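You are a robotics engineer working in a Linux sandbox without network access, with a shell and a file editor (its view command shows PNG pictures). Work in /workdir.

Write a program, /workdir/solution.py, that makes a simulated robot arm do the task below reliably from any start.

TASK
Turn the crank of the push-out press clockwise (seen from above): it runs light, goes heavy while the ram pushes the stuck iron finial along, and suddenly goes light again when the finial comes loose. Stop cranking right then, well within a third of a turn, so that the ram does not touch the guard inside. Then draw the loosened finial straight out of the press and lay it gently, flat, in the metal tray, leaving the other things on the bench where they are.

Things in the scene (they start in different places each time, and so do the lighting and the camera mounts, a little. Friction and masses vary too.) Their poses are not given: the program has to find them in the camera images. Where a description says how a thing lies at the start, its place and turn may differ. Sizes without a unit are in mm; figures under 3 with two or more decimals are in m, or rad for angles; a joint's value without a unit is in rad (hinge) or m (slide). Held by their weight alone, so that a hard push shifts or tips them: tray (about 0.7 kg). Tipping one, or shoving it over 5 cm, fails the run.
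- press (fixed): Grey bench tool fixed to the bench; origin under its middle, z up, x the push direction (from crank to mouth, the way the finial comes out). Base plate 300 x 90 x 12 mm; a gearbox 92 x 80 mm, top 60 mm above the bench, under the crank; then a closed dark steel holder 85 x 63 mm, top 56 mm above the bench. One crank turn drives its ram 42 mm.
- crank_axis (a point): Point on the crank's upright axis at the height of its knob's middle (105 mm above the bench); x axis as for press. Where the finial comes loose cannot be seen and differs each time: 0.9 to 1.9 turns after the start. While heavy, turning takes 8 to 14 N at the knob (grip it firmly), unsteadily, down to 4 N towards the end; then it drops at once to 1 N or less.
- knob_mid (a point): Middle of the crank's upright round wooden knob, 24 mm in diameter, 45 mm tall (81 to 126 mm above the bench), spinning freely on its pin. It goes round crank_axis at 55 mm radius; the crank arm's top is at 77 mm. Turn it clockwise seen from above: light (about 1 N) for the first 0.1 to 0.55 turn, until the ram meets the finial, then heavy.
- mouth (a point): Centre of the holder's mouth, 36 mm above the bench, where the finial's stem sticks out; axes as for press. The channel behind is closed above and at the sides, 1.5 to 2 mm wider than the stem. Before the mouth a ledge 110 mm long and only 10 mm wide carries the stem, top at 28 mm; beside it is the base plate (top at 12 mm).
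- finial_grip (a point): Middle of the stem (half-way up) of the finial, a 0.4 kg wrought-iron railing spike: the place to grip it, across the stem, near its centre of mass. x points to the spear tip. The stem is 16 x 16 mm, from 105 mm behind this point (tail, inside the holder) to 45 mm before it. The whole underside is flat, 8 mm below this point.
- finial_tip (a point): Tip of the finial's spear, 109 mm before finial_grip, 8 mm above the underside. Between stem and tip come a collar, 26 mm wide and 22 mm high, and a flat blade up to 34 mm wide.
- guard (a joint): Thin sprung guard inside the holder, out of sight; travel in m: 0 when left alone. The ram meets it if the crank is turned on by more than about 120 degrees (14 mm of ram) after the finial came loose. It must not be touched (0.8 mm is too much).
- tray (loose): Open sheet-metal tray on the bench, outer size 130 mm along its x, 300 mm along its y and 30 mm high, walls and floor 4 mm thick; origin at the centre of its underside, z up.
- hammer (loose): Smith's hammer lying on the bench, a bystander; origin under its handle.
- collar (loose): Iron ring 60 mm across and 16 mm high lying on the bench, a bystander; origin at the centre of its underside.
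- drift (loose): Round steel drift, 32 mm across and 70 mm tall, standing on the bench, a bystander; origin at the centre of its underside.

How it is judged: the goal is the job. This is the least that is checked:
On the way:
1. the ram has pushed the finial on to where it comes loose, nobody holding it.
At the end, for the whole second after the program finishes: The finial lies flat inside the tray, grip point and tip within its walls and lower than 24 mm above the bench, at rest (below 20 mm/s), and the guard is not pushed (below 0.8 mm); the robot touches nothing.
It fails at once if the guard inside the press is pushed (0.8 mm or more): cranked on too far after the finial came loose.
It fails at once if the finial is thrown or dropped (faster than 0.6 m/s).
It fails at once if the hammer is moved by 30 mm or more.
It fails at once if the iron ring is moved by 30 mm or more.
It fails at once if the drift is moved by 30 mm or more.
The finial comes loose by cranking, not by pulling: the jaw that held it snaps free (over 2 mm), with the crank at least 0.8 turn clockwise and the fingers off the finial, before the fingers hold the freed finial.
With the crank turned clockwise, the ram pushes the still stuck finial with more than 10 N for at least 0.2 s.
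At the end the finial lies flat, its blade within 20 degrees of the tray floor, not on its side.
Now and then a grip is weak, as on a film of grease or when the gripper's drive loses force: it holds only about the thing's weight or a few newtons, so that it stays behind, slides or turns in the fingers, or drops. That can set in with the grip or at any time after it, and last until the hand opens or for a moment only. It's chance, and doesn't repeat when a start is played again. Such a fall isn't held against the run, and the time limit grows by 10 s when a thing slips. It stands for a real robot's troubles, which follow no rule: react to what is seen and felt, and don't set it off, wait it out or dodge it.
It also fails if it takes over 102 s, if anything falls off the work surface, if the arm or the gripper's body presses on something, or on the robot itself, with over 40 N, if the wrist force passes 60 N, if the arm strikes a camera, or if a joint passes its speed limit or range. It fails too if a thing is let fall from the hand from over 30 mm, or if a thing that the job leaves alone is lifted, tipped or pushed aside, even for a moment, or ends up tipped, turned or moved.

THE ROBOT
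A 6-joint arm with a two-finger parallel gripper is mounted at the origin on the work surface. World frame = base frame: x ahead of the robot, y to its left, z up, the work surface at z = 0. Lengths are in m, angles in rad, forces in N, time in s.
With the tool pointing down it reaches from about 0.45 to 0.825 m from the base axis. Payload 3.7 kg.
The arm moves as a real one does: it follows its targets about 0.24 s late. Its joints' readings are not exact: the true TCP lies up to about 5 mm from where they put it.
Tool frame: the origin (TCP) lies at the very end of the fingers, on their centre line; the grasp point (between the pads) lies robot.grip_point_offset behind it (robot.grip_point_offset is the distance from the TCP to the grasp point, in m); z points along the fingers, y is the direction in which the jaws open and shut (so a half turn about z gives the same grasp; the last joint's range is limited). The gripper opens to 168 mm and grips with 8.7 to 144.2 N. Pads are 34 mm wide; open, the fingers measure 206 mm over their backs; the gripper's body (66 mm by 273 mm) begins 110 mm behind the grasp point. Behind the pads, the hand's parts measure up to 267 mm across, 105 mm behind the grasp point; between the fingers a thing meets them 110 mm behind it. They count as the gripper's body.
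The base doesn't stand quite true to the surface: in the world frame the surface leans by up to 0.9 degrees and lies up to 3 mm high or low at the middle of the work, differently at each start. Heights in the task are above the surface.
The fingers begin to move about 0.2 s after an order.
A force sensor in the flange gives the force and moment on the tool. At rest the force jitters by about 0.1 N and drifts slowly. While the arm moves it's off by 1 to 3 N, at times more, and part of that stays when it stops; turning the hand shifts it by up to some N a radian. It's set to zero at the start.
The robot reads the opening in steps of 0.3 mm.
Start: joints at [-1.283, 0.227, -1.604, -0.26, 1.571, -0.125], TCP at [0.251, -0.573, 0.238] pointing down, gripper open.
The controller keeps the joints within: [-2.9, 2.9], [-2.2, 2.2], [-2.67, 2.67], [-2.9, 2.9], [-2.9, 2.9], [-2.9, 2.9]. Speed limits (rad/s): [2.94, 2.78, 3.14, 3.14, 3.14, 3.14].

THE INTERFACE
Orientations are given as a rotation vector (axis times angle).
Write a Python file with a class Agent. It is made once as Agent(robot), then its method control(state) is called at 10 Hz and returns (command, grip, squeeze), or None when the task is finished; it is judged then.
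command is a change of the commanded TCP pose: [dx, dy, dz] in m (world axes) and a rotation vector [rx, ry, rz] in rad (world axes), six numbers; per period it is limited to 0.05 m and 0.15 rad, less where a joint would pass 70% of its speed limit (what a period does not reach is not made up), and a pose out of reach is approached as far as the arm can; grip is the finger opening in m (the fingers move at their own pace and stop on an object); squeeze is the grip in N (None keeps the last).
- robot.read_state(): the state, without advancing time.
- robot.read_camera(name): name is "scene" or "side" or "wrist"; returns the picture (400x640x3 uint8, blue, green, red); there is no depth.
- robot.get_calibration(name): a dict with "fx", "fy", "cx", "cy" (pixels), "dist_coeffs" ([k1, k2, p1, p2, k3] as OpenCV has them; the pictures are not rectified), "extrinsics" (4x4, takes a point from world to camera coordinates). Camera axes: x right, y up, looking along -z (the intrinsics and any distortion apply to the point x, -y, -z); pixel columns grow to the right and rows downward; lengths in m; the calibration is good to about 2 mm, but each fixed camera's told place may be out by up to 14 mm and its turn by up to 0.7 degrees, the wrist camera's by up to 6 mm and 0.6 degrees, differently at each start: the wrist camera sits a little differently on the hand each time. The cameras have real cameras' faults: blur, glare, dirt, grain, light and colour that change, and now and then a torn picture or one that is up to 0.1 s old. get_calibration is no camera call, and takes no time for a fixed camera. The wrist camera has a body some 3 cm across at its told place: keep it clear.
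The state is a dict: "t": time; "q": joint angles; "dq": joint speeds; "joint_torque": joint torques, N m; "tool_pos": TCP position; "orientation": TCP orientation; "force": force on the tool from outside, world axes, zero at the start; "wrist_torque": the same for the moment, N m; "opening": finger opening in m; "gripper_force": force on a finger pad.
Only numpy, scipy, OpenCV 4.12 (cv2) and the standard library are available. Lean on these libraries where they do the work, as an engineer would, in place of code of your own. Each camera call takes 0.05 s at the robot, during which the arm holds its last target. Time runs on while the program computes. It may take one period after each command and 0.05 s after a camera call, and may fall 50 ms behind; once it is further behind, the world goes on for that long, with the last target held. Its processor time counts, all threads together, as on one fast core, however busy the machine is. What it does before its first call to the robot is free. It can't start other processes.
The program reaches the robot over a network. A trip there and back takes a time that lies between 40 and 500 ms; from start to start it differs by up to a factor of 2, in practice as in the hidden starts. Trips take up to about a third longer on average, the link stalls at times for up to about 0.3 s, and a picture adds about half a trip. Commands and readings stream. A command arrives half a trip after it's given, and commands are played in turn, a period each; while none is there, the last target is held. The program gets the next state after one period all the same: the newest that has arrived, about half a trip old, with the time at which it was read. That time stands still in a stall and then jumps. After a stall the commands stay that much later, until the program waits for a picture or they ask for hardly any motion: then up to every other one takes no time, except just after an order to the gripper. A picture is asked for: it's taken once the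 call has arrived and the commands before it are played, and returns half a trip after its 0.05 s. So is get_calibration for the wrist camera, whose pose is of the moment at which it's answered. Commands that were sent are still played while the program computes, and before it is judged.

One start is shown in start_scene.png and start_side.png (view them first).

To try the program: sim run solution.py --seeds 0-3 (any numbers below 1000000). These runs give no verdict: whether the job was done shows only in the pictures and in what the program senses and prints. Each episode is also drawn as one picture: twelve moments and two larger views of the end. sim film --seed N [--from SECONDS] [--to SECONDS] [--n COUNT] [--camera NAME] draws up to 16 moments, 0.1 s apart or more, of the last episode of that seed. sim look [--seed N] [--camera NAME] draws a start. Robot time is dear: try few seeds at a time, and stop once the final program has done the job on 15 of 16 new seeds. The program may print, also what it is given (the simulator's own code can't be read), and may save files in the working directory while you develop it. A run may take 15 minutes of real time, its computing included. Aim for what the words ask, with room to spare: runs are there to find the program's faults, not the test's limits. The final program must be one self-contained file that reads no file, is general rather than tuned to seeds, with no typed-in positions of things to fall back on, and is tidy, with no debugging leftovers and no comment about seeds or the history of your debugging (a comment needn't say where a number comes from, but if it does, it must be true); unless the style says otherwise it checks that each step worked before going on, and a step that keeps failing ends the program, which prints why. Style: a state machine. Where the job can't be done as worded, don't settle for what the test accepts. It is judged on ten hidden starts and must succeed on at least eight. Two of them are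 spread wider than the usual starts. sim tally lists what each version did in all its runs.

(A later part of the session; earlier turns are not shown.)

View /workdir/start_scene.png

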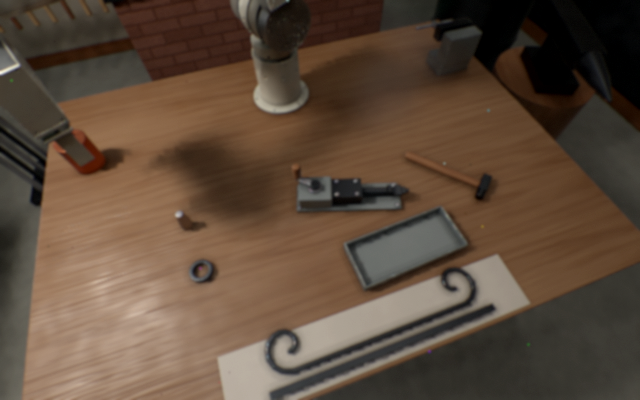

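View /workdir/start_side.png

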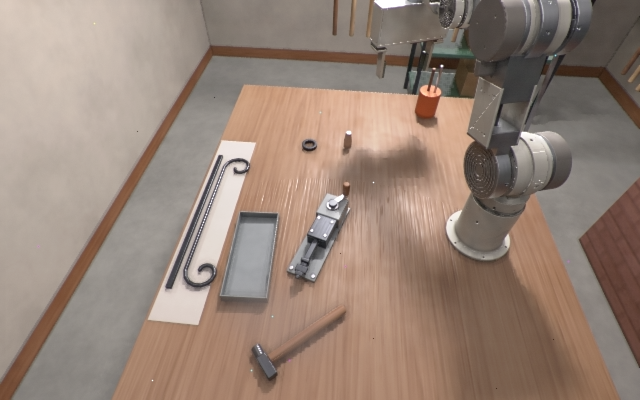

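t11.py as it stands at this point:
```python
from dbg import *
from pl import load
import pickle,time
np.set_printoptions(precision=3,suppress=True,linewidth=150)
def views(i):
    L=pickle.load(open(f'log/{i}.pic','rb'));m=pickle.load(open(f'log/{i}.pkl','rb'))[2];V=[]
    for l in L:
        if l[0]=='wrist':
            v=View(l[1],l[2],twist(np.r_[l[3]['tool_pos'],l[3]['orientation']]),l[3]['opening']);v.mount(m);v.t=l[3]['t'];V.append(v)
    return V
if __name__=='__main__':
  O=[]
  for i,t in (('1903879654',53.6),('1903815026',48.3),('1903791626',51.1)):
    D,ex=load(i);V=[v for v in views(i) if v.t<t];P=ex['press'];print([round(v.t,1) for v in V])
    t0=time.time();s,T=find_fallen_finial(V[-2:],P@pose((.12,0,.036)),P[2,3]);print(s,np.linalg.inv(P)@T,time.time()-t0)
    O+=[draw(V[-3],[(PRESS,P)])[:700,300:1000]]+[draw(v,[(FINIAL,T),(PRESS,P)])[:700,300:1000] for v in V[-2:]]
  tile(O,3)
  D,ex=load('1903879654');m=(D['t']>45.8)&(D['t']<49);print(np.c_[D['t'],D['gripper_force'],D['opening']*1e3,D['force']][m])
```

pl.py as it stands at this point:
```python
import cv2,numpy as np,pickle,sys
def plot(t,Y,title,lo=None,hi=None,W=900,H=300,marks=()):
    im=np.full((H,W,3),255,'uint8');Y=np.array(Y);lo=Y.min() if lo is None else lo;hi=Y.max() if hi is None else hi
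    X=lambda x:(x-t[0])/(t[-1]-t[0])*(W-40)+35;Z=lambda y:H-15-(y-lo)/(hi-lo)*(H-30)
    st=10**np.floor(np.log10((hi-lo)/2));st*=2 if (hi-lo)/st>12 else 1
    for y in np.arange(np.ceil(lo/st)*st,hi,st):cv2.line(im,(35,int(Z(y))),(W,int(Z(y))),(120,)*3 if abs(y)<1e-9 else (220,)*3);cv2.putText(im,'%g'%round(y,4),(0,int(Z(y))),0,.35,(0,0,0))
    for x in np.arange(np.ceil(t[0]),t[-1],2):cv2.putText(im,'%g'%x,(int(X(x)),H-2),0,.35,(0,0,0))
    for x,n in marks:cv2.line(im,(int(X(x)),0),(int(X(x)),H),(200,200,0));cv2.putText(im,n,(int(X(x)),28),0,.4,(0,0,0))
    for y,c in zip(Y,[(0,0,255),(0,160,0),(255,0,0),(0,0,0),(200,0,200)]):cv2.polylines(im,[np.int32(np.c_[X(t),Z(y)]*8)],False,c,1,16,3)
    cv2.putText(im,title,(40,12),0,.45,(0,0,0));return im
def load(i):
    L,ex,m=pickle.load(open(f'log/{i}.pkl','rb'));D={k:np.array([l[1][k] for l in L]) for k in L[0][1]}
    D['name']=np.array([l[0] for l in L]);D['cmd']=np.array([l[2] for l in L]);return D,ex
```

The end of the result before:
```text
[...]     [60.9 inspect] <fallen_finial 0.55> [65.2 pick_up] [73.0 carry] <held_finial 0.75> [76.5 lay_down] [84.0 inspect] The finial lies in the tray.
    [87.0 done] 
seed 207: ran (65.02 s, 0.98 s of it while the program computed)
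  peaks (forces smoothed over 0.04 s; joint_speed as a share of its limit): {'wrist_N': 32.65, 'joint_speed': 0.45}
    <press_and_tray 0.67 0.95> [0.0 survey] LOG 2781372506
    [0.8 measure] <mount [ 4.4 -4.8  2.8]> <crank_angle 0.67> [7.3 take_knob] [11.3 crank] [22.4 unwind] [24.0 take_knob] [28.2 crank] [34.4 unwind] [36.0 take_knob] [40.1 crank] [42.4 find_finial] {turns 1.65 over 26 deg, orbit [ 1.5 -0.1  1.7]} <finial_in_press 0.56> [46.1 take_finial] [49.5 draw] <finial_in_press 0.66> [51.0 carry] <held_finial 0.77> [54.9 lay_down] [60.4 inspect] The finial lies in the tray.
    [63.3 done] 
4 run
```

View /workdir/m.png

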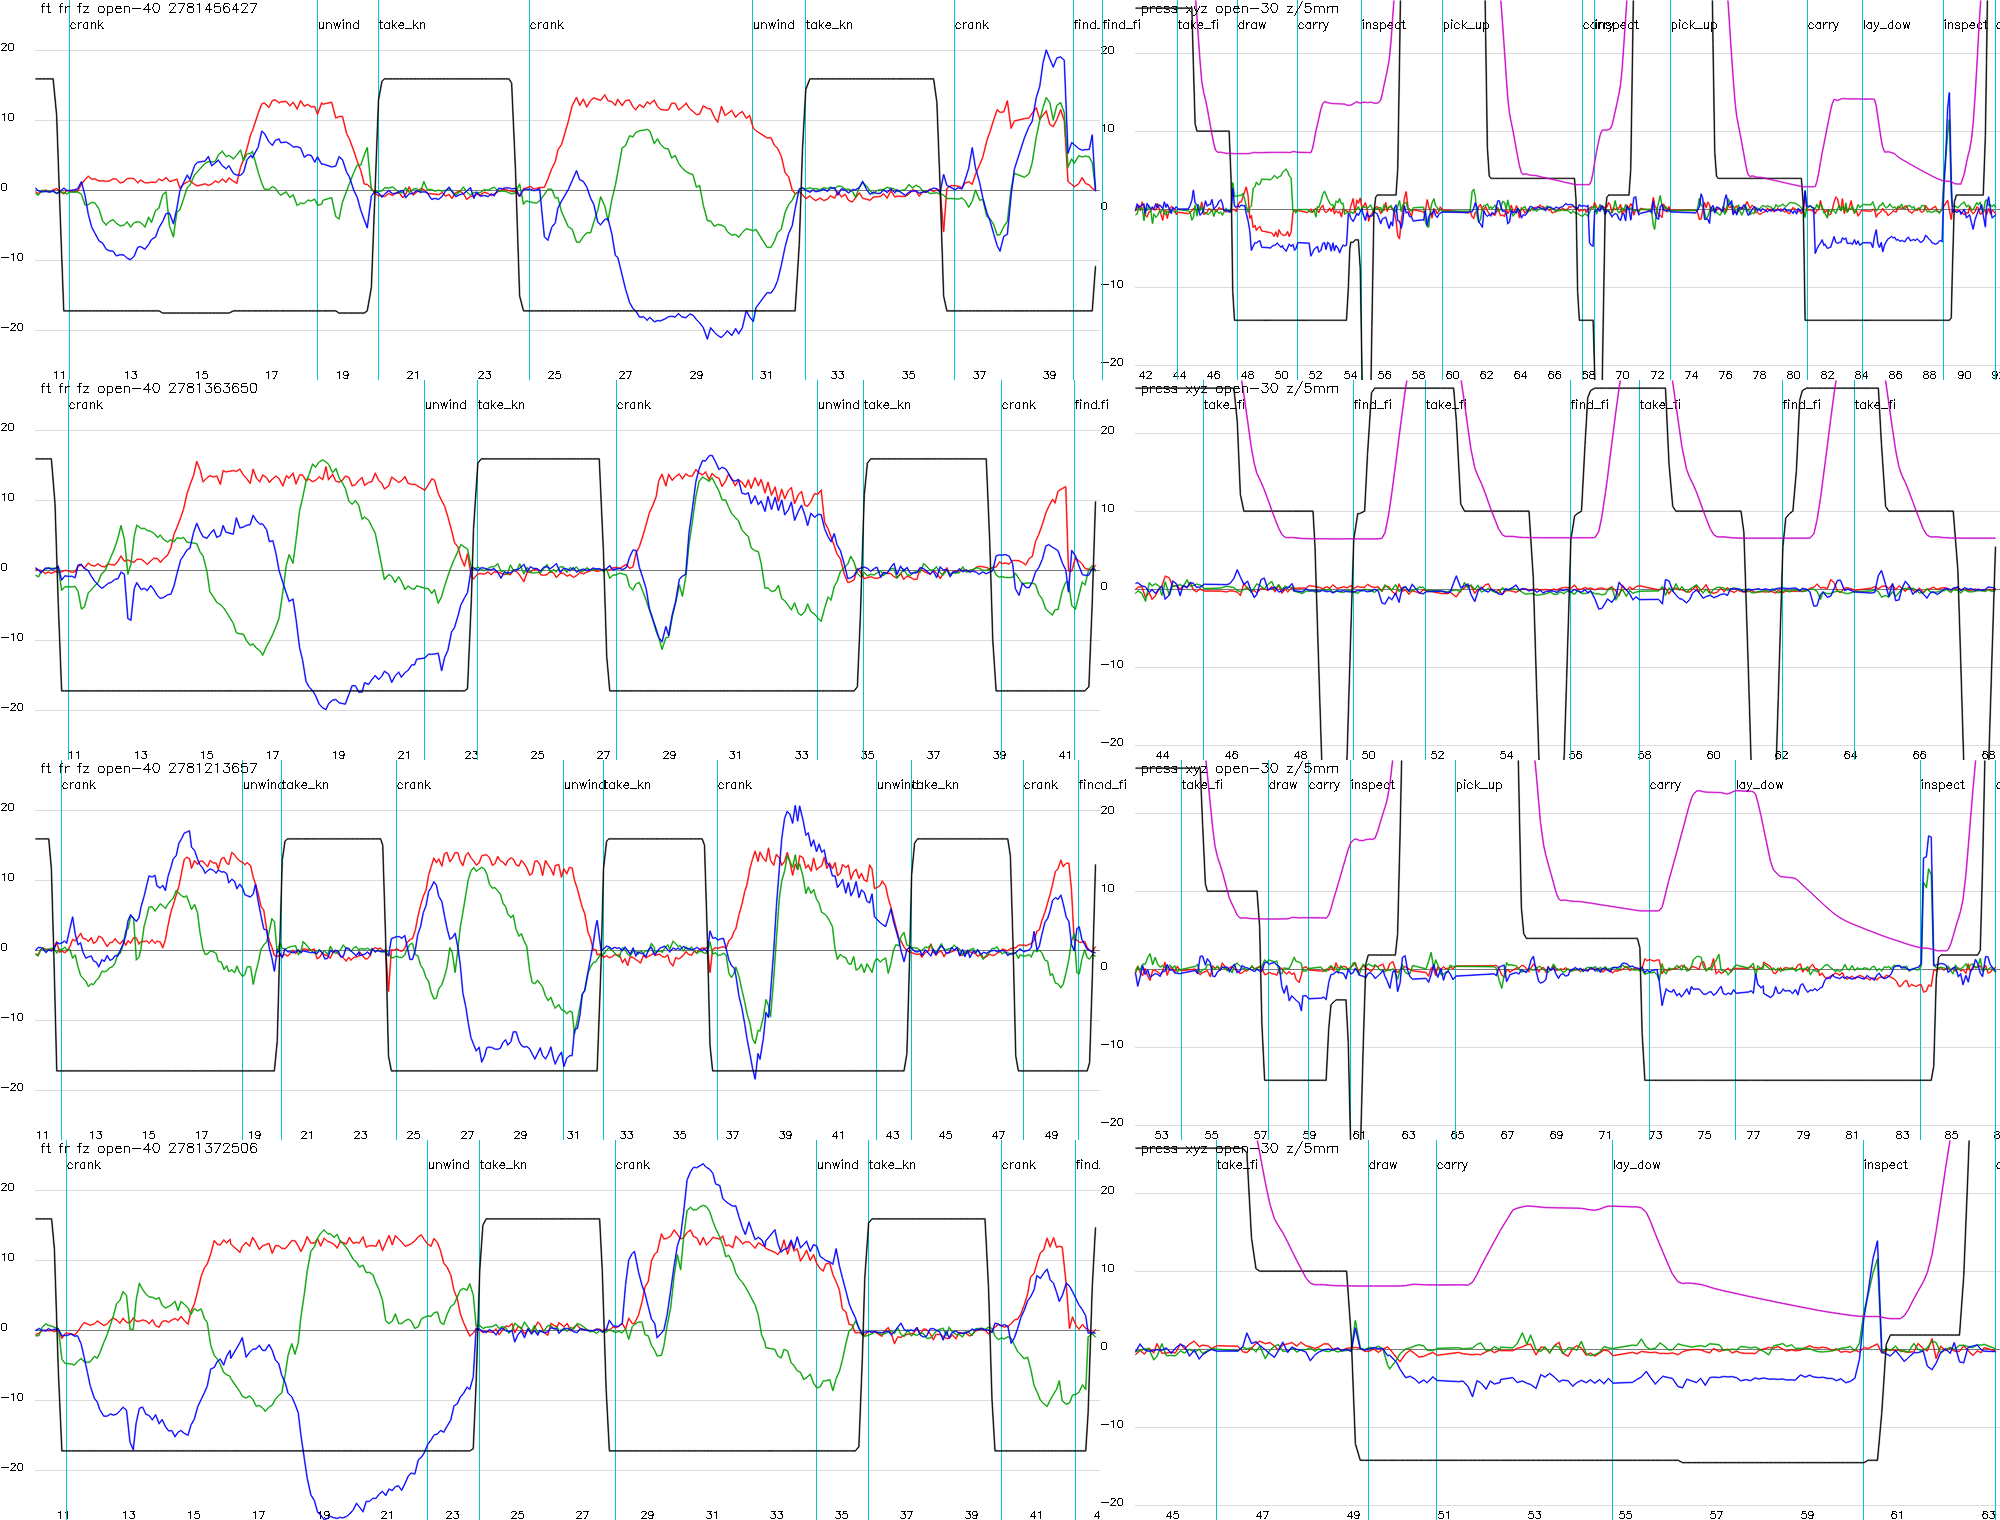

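```bash
cd /workdir; python3 - <<'E'
from t11 import *
O=[]
D,ex=load('2781363650');V=views('2781363650');P=ex['press']
s,T=find_finial_in_press(V[2],P);O.append(draw(V[2],[(FINIAL,T)])[:660,300:1000]);O.append(draw(V[-1],[])[:660,300:1000])
s,T=find_fallen_finial([V[2]],P@pose((.14,0,.03)),P[2,3],.11,.9);print(s,local(P,T[:3,3]),T[2,:3]);O.append(draw(V[2],[(FINIAL,T)])[:660,300:1000])
D,ex=load('2781456427');V=views('2781456427');P=ex['press']
for ts in((55,60.5),(69,74)):
    W=[v for v in V if ts[0]<v.t<ts[1]];s,T=find_fallen_finial(W,pose(W[0].tool[:3,3],yaw_of(W[0].tool)),P[2,3],.11,.9);print(s,local(P,T[:3,3]),T[2,:3]);O+=[draw(v,[(FINIAL,T)])[:660,300:1000] for v in W]
tile(O[:6],3)
E
sim film --seed 201 --from 40.8 --to 42.3 --n 12 --camera side
```

View /workdir/m.png

```text
0.5362720912534862 [ 0.248 -0.1    0.041] [-0.252 -0.27   0.929]
0.39503169197992094 [ 0.148 -0.214  0.014] [-0.028  0.029  0.999]
0.40305702099104906 [ 0.147 -0.214  0.013] [-0.032  0.073  0.997]
picture: /workdir/pics/part_2_201.png
```

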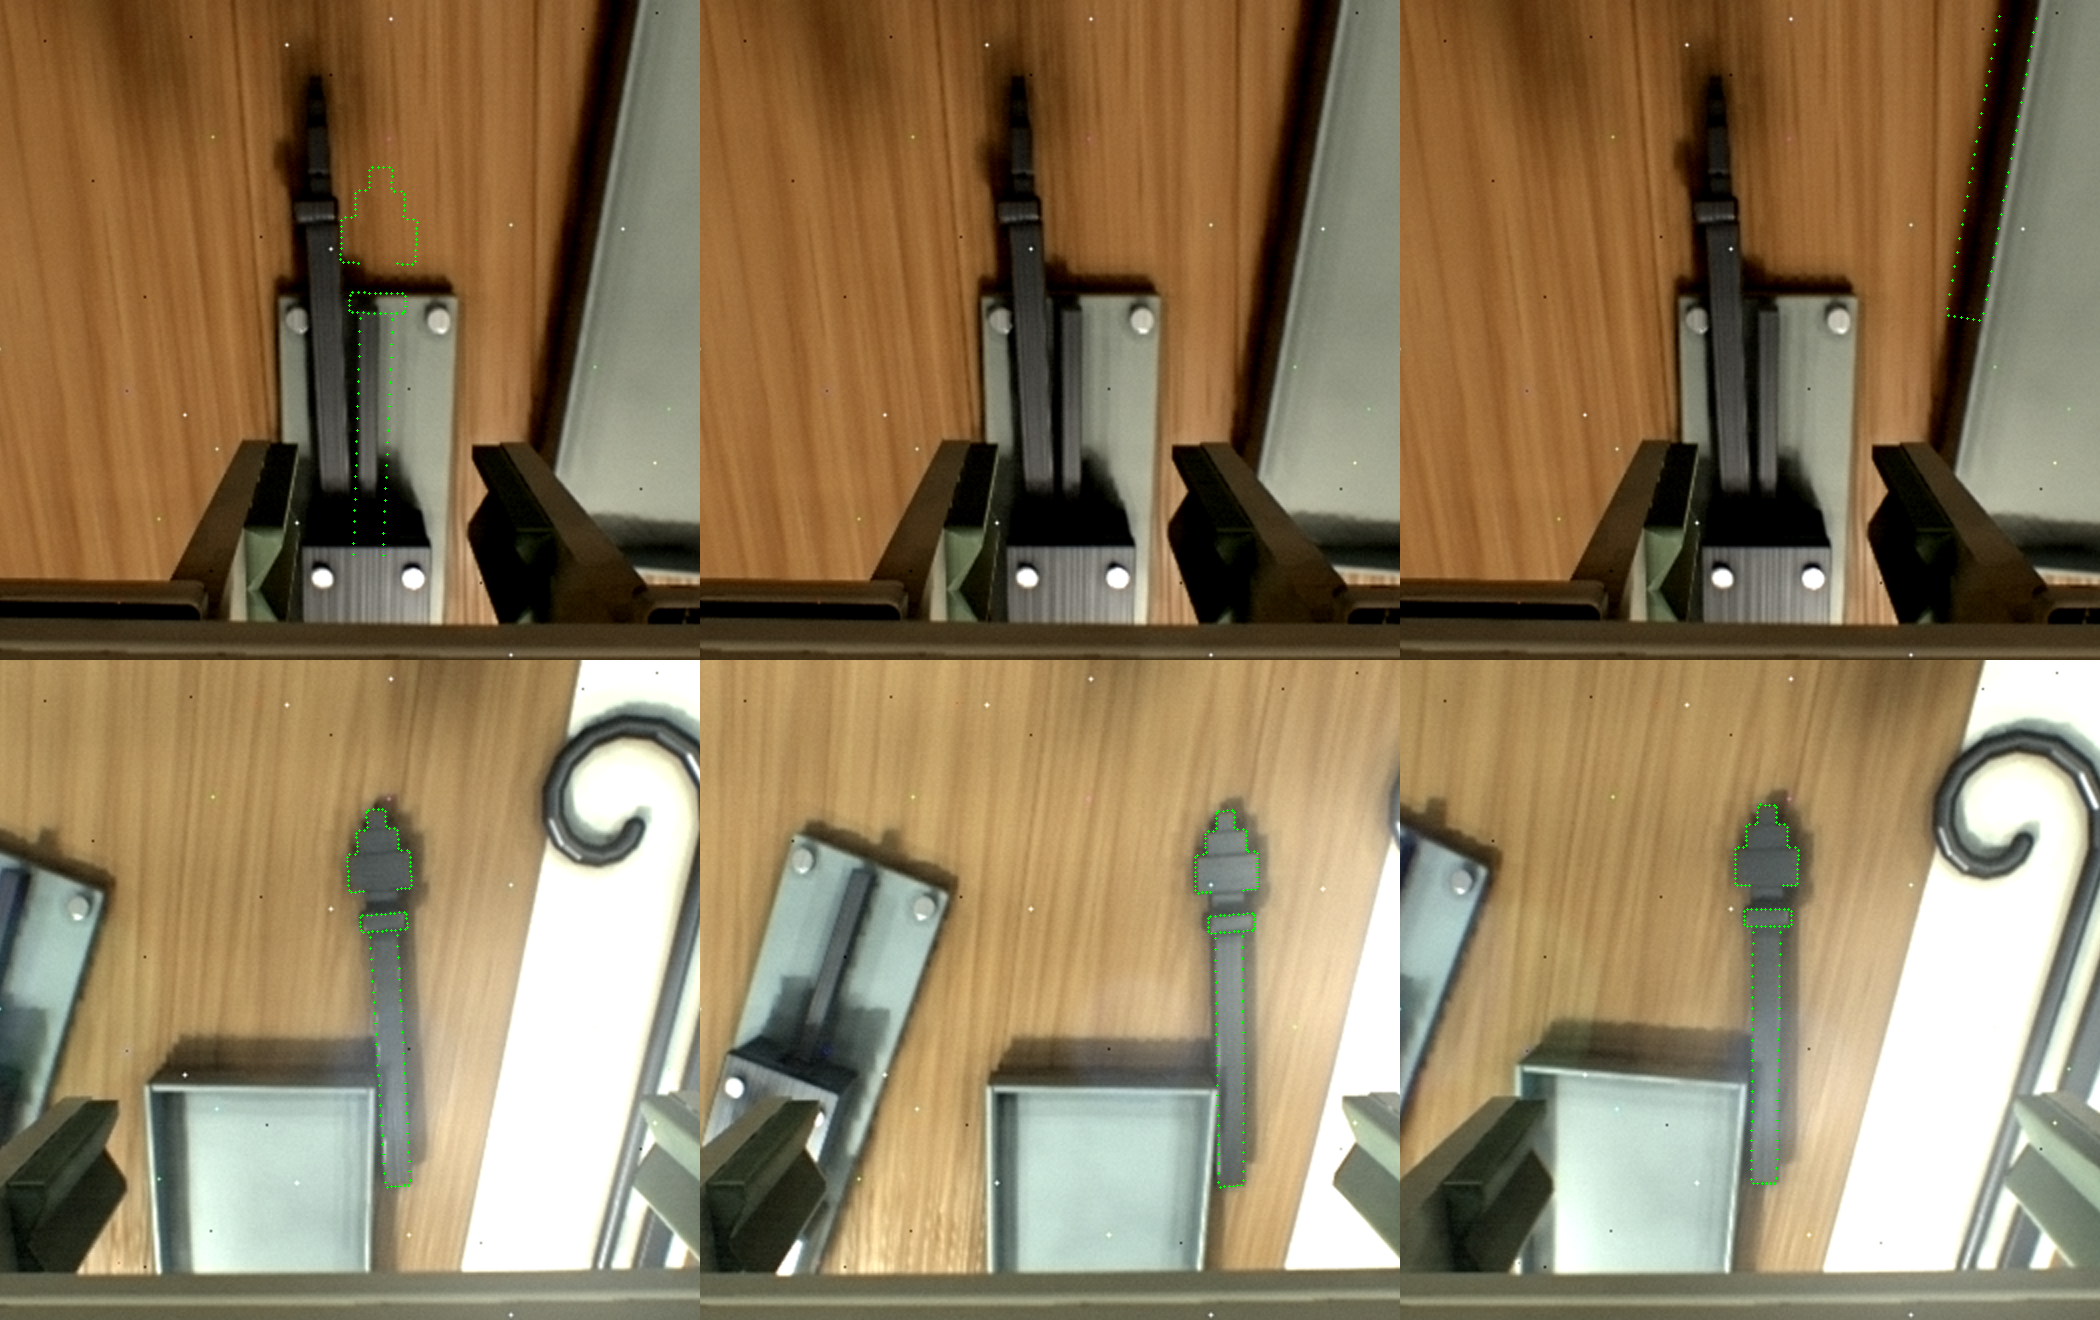

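```bash
cd /workdir; sim film --seed 201 --from 40.7 --to 42.2 --n 16 --camera side; python3 - <<'E'
import cv2,glob,os
f=max(glob.glob('pics/part_*_201.png'),key=os.path.getmtime);im=cv2.imread(f);print(im.shape)
h,w=im.shape[0]//4,im.shape[1]//4
import numpy as np
T=[cv2.resize(im[r*h:(r+1)*h,c*w:(c+1)*w][int(h*.3):int(h*.62),int(w*.38):int(w*.62)],None,fx=6,fy=6,interpolation=cv2.INTER_CUBIC) for r in range(4) for c in range(4)]
cv2.imwrite('m.png',np.vstack([np.hstack(T[i:i+4]) for i in range(0,16,4)]))
from pl import *
np.set_printoptions(precision=2,suppress=True,linewidth=150)
D,ex=load('2781363650');m=(D['t']>40.3)&(D['t']<42.3);print(np.c_[D['t'],D['force'],D['opening']*1e3,D['dq'][:,5]][m])
E
```

View /workdir/m.png

```text
picture: /workdir/pics/part_3_201.png
(900, 1200, 3)
[[40.39 -4.23  4.7   0.56 22.8   0.6 ]
 [40.5  -4.5   6.48  1.76 22.8   0.6 ]
 [40.61 -5.3   8.59  3.66 22.8   0.6 ]
 [40.7  -5.    9.87  3.84 22.8   0.6 ]
 [40.81 -4.53 11.26  3.48 22.8   0.59]
 [40.88 -3.42 10.75  3.25 22.8   0.59]
 [40.98 -2.27 12.53  3.   22.8   0.59]
 [41.11  1.39 11.99  1.22 22.8   0.59]
 [41.21  3.35 11.61  0.23 22.8   0.59]
 [41.29 -1.87  1.03 -2.88 22.8   0.59]
 [41.39 -4.48  3.19  3.02 22.8   0.59]
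 [41.5  -3.39  5.26  2.25 22.8   0.59]
 [41.58 -2.13  4.18  1.14 22.8   0.59]
 [41.71 -0.63  2.25 -0.4  22.8   0.59]
 [41.79 -1.2   2.24 -0.55 22.8   0.52]
 [41.91  0.13  0.41 -0.49 23.41  0.26]
 [42.01  0.38 -0.01  0.42 34.96  0.12]
 [42.11  0.49  1.03  0.28 49.86  0.06]
 [42.21  0.58  0.41  0.4  55.33  0.02]]
```

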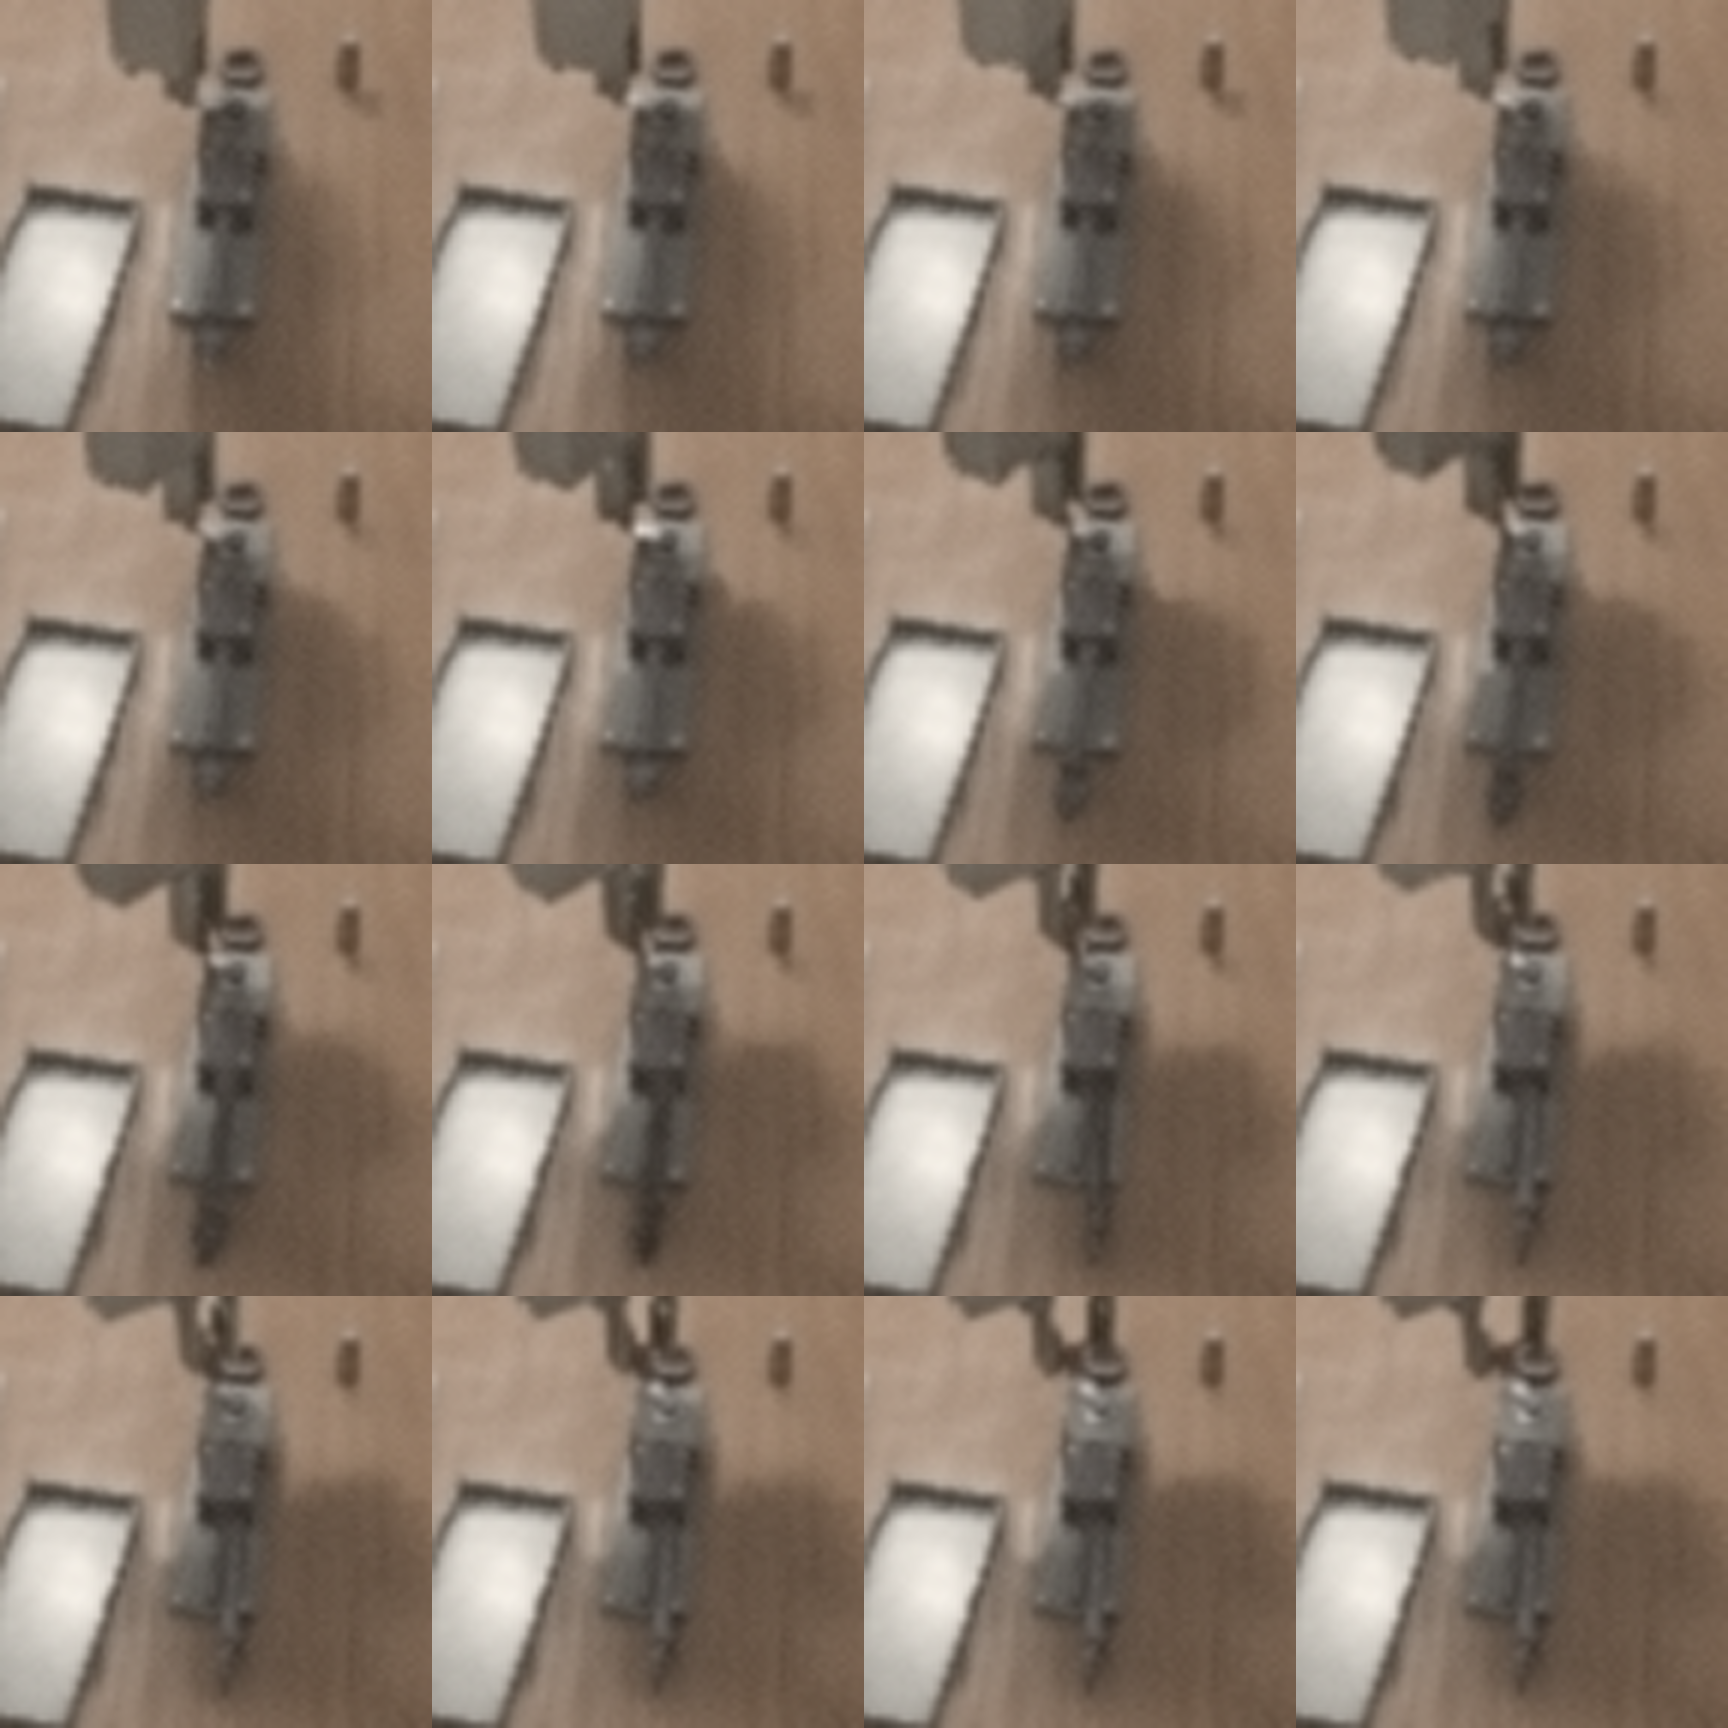

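```bash
cd /workdir; cat > t18.py <<'E'
from t11 import *
import glob,sys
for f in sorted(glob.glob(sys.argv[1])):
    i=f[4:-4];D,ex=load(i);P=ex['press'];V=views(i);L=pickle.load(open(f,'rb'))[0];n=D['name']
    k=np.where(n=='find_finial')[0][0];v=[v for v in V if v.t>D['t'][k]][0]
    s,T=find_finial_in_press(v,P);s0,T0=find_finial_in_press(V[1],P);x0=local(P,T0[:3,3])[0]*1e3;x=local(P,T[:3,3])*1e3
    F=np.array([l[5] for l in L]);c=np.array([l[6] for l in L]);d=D['tool_pos']-c;an=np.arctan2(d[:,1],d[:,0]);ft=-F[:,0]*np.sin(an)+F[:,1]*np.cos(an)
    m=np.where(n=='crank')[0];a=np.unwrap(an[m[0]:k+1]);a=a[0]-a;ft=ft[m[0]:k+1];Lh=a[np.argmax(ft>7)]-6/22
    j=np.where(ft>4)[0][-1];push=(a[j]+.03-Lh)*42/TURN
    print(i,'T %.2f L %.2f x0 %.0f ram %.1f x %.0f y %.0f pop-beyond-ram %.1f'%(a[j]/TURN,Lh/TURN,x0,x0+push,x[0],x[1],x[0]-x0-push),'s %.2f'%s,ft[j-5:j+1].round(0),'since grip %d'%(k-m[np.r_[0,np.where(np.diff(m)>1)[0]+1][-1]]))
E
python3 t18.py 'log/2[1-9]*.pkl'
```

```text
2109314344 T 1.02 L 0.18 x0 64 ram 99.4 x 107 y 3 pop-beyond-ram 7.5 s 0.59 [10. 11.  9.  8.  8.  8.] since grip 115
2109366433 T 1.67 L 0.37 x0 70 ram 124.6 x 135 y 3 pop-beyond-ram 10.4 s 0.58 [11. 11. 11. 11. 12. 12.] since grip 32
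2109418138 T 1.54 L 0.39 x0 68 ram 116.2 x 133 y 3 pop-beyond-ram 16.7 s 0.53 [10.  9. 10. 10. 12. 12.] since grip 69
2109419918 T 0.99 L 0.27 x0 66 ram 96.6 x 101 y 3 pop-beyond-ram 4.4 s 0.58 [12.  9. 10. 10. 11.  8.] since grip 110
2215071851 T 1.66 L 0.36 x0 69 ram 123.8 x 134 y 3 pop-beyond-ram 10.2 s 0.57 [11. 11. 10. 11. 10. 10.] since grip 26
2215081875 T 1.00 L 0.27 x0 66 ram 96.6 x 102 y 3 pop-beyond-ram 5.4 s 0.58 [11.  9.  9. 10. 10. 12.] since grip 104
2215149851 T 1.02 L 0.18 x0 64 ram 99.5 x 106 y 3 pop-beyond-ram 6.5 s 0.60 [ 9. 10. 11.  7.  8.  8.] since grip 108
2215149906 T 1.52 L 0.38 x0 68 ram 116.0 x 129 y 3 pop-beyond-ram 13.0 s 0.52 [12. 14. 10.  9. 11. 10.] since grip 57
2354062896 T 1.07 L 0.17 x0 66 ram 103.7 x 113 y 6 pop-beyond-ram 9.2 s 0.57 [ 9. 11. 11. 12. 14. 11.] since grip 18
2354062947 T 1.11 L 0.36 x0 71 ram 102.6 x 116 y 4 pop-beyond-ram 13.2 s 0.52 [11. 12. 14. 12. 12. 12.] since grip 19
2354137879 T 1.07 L 0.25 x0 69 ram 104.0 x 114 y 4 pop-beyond-ram 9.9 s 0.57 [11. 12. 11. 10. 11. 12.] since grip 23
2354215003 T 1.27 L 0.34 x0 71 ram 110.6 x 122 y 3 pop-beyond-ram 11.4 s 0.54 [12. 13. 10.  9. 10.  5.] since grip 30
2396228821 T 1.57 L 0.25 x0 67 ram 122.3 x 129 y 5 pop-beyond-ram 6.6 s 0.66 [ 8.  9.  9. 12. 11.  9.] since grip 18
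2396944152 T 1.06 L 0.44 x0 71 ram 97.4 x 107 y 4 pop-beyond-ram 9.6 s 0.62 [10.  9.  8.  9.  9. 10.] since grip 54
2396987593 T 1.17 L 0.28 x0 67 ram 104.6 x 109 y 2 pop-beyond-ram 4.4 s 0.63 [10. 11. 12. 13. 14.  7.] since grip 24
2398396993 T 1.67 L 0.39 x0 67 ram 121.1 x 134 y 4 pop-beyond-ram 12.9 s 0.63 [ 9.  9. 10. 10. 11. 12.] since grip 60
2571005171 T 1.37 L 0.42 x0 68 ram 107.9 x 118 y 5 pop-beyond-ram 10.0 s 0.53 [12. 10. 10. 11. 12. 11.] since grip 36
2571049207 T 1.60 L 0.26 x0 69 ram 125.6 x 135 y 4 pop-beyond-ram 9.3 s 0.69 [ 9. 10. 11. 11. 13. 13.] since grip 20
2571051589 T 1.72 L 0.35 x0 65 ram 122.8 x 130 y 3 pop-beyond-ram 7.2 s 0.56 [12. 13. 13. 13. 14.  8.] since grip 22
2571108118 T 1.59 L 0.23 x0 66 ram 123.3 x 133 y 5 pop-beyond-ram 9.6 s 0.61 [11. 11. 13. 11. 12. 13.] since grip 23
2617064402 T 1.44 L 0.11 x0 64 ram 120.1 x 129 y 4 pop-beyond-ram 8.9 s 0.59 [11. 10. 10. 11. 11. 12.] since grip 61
2618312124 T 1.71 L 0.33 x0 67 ram 125.3 x 137 y 3 pop-beyond-ram 11.7 s 0.59 [12. 13. 15. 12.  9. 11.] since grip 29
2620374716 T 1.59 L 0.36 x0 71 ram 122.9 x 134 y 3 pop-beyond-ram 11.0 s 0.62 [10.  8.  8.  9. 10. 10.] since grip 12
2621737832 T 1.67 L 0.34 x0 70 ram 125.9 x 131 y 3 pop-beyond-ram 5.1 s 0.58 [11. 12. 11. 12. 13. 10.] since grip 25
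2781213657 T 1.72 L 0.35 x0 66 ram 123.6 x 129 y 3 pop-beyond-ram 5.3 s 0.57 [12. 13. 12. 12. 12.  9.] since grip 21
2781363650 T 1.62 L 0.26 x0 69 ram 126.1 x 102 y -2 pop-beyond-ram -24.1 s 0.29 [ 9. 10. 10. 11. 12. 12.] since grip 22
2781372506 T 1.66 L 0.33 x0 70 ram 125.7 x 129 y 3 pop-beyond-ram 3.3 s 0.56 [12. 13. 12. 12. 12.  7.] since grip 23
2781456427 T 1.36 L 0.43 x0 68 ram 107.2 x 115 y 4 pop-beyond-ram 7.7 s 0.53 [11.  9.  9. 10. 12. 10.] since grip 34
```

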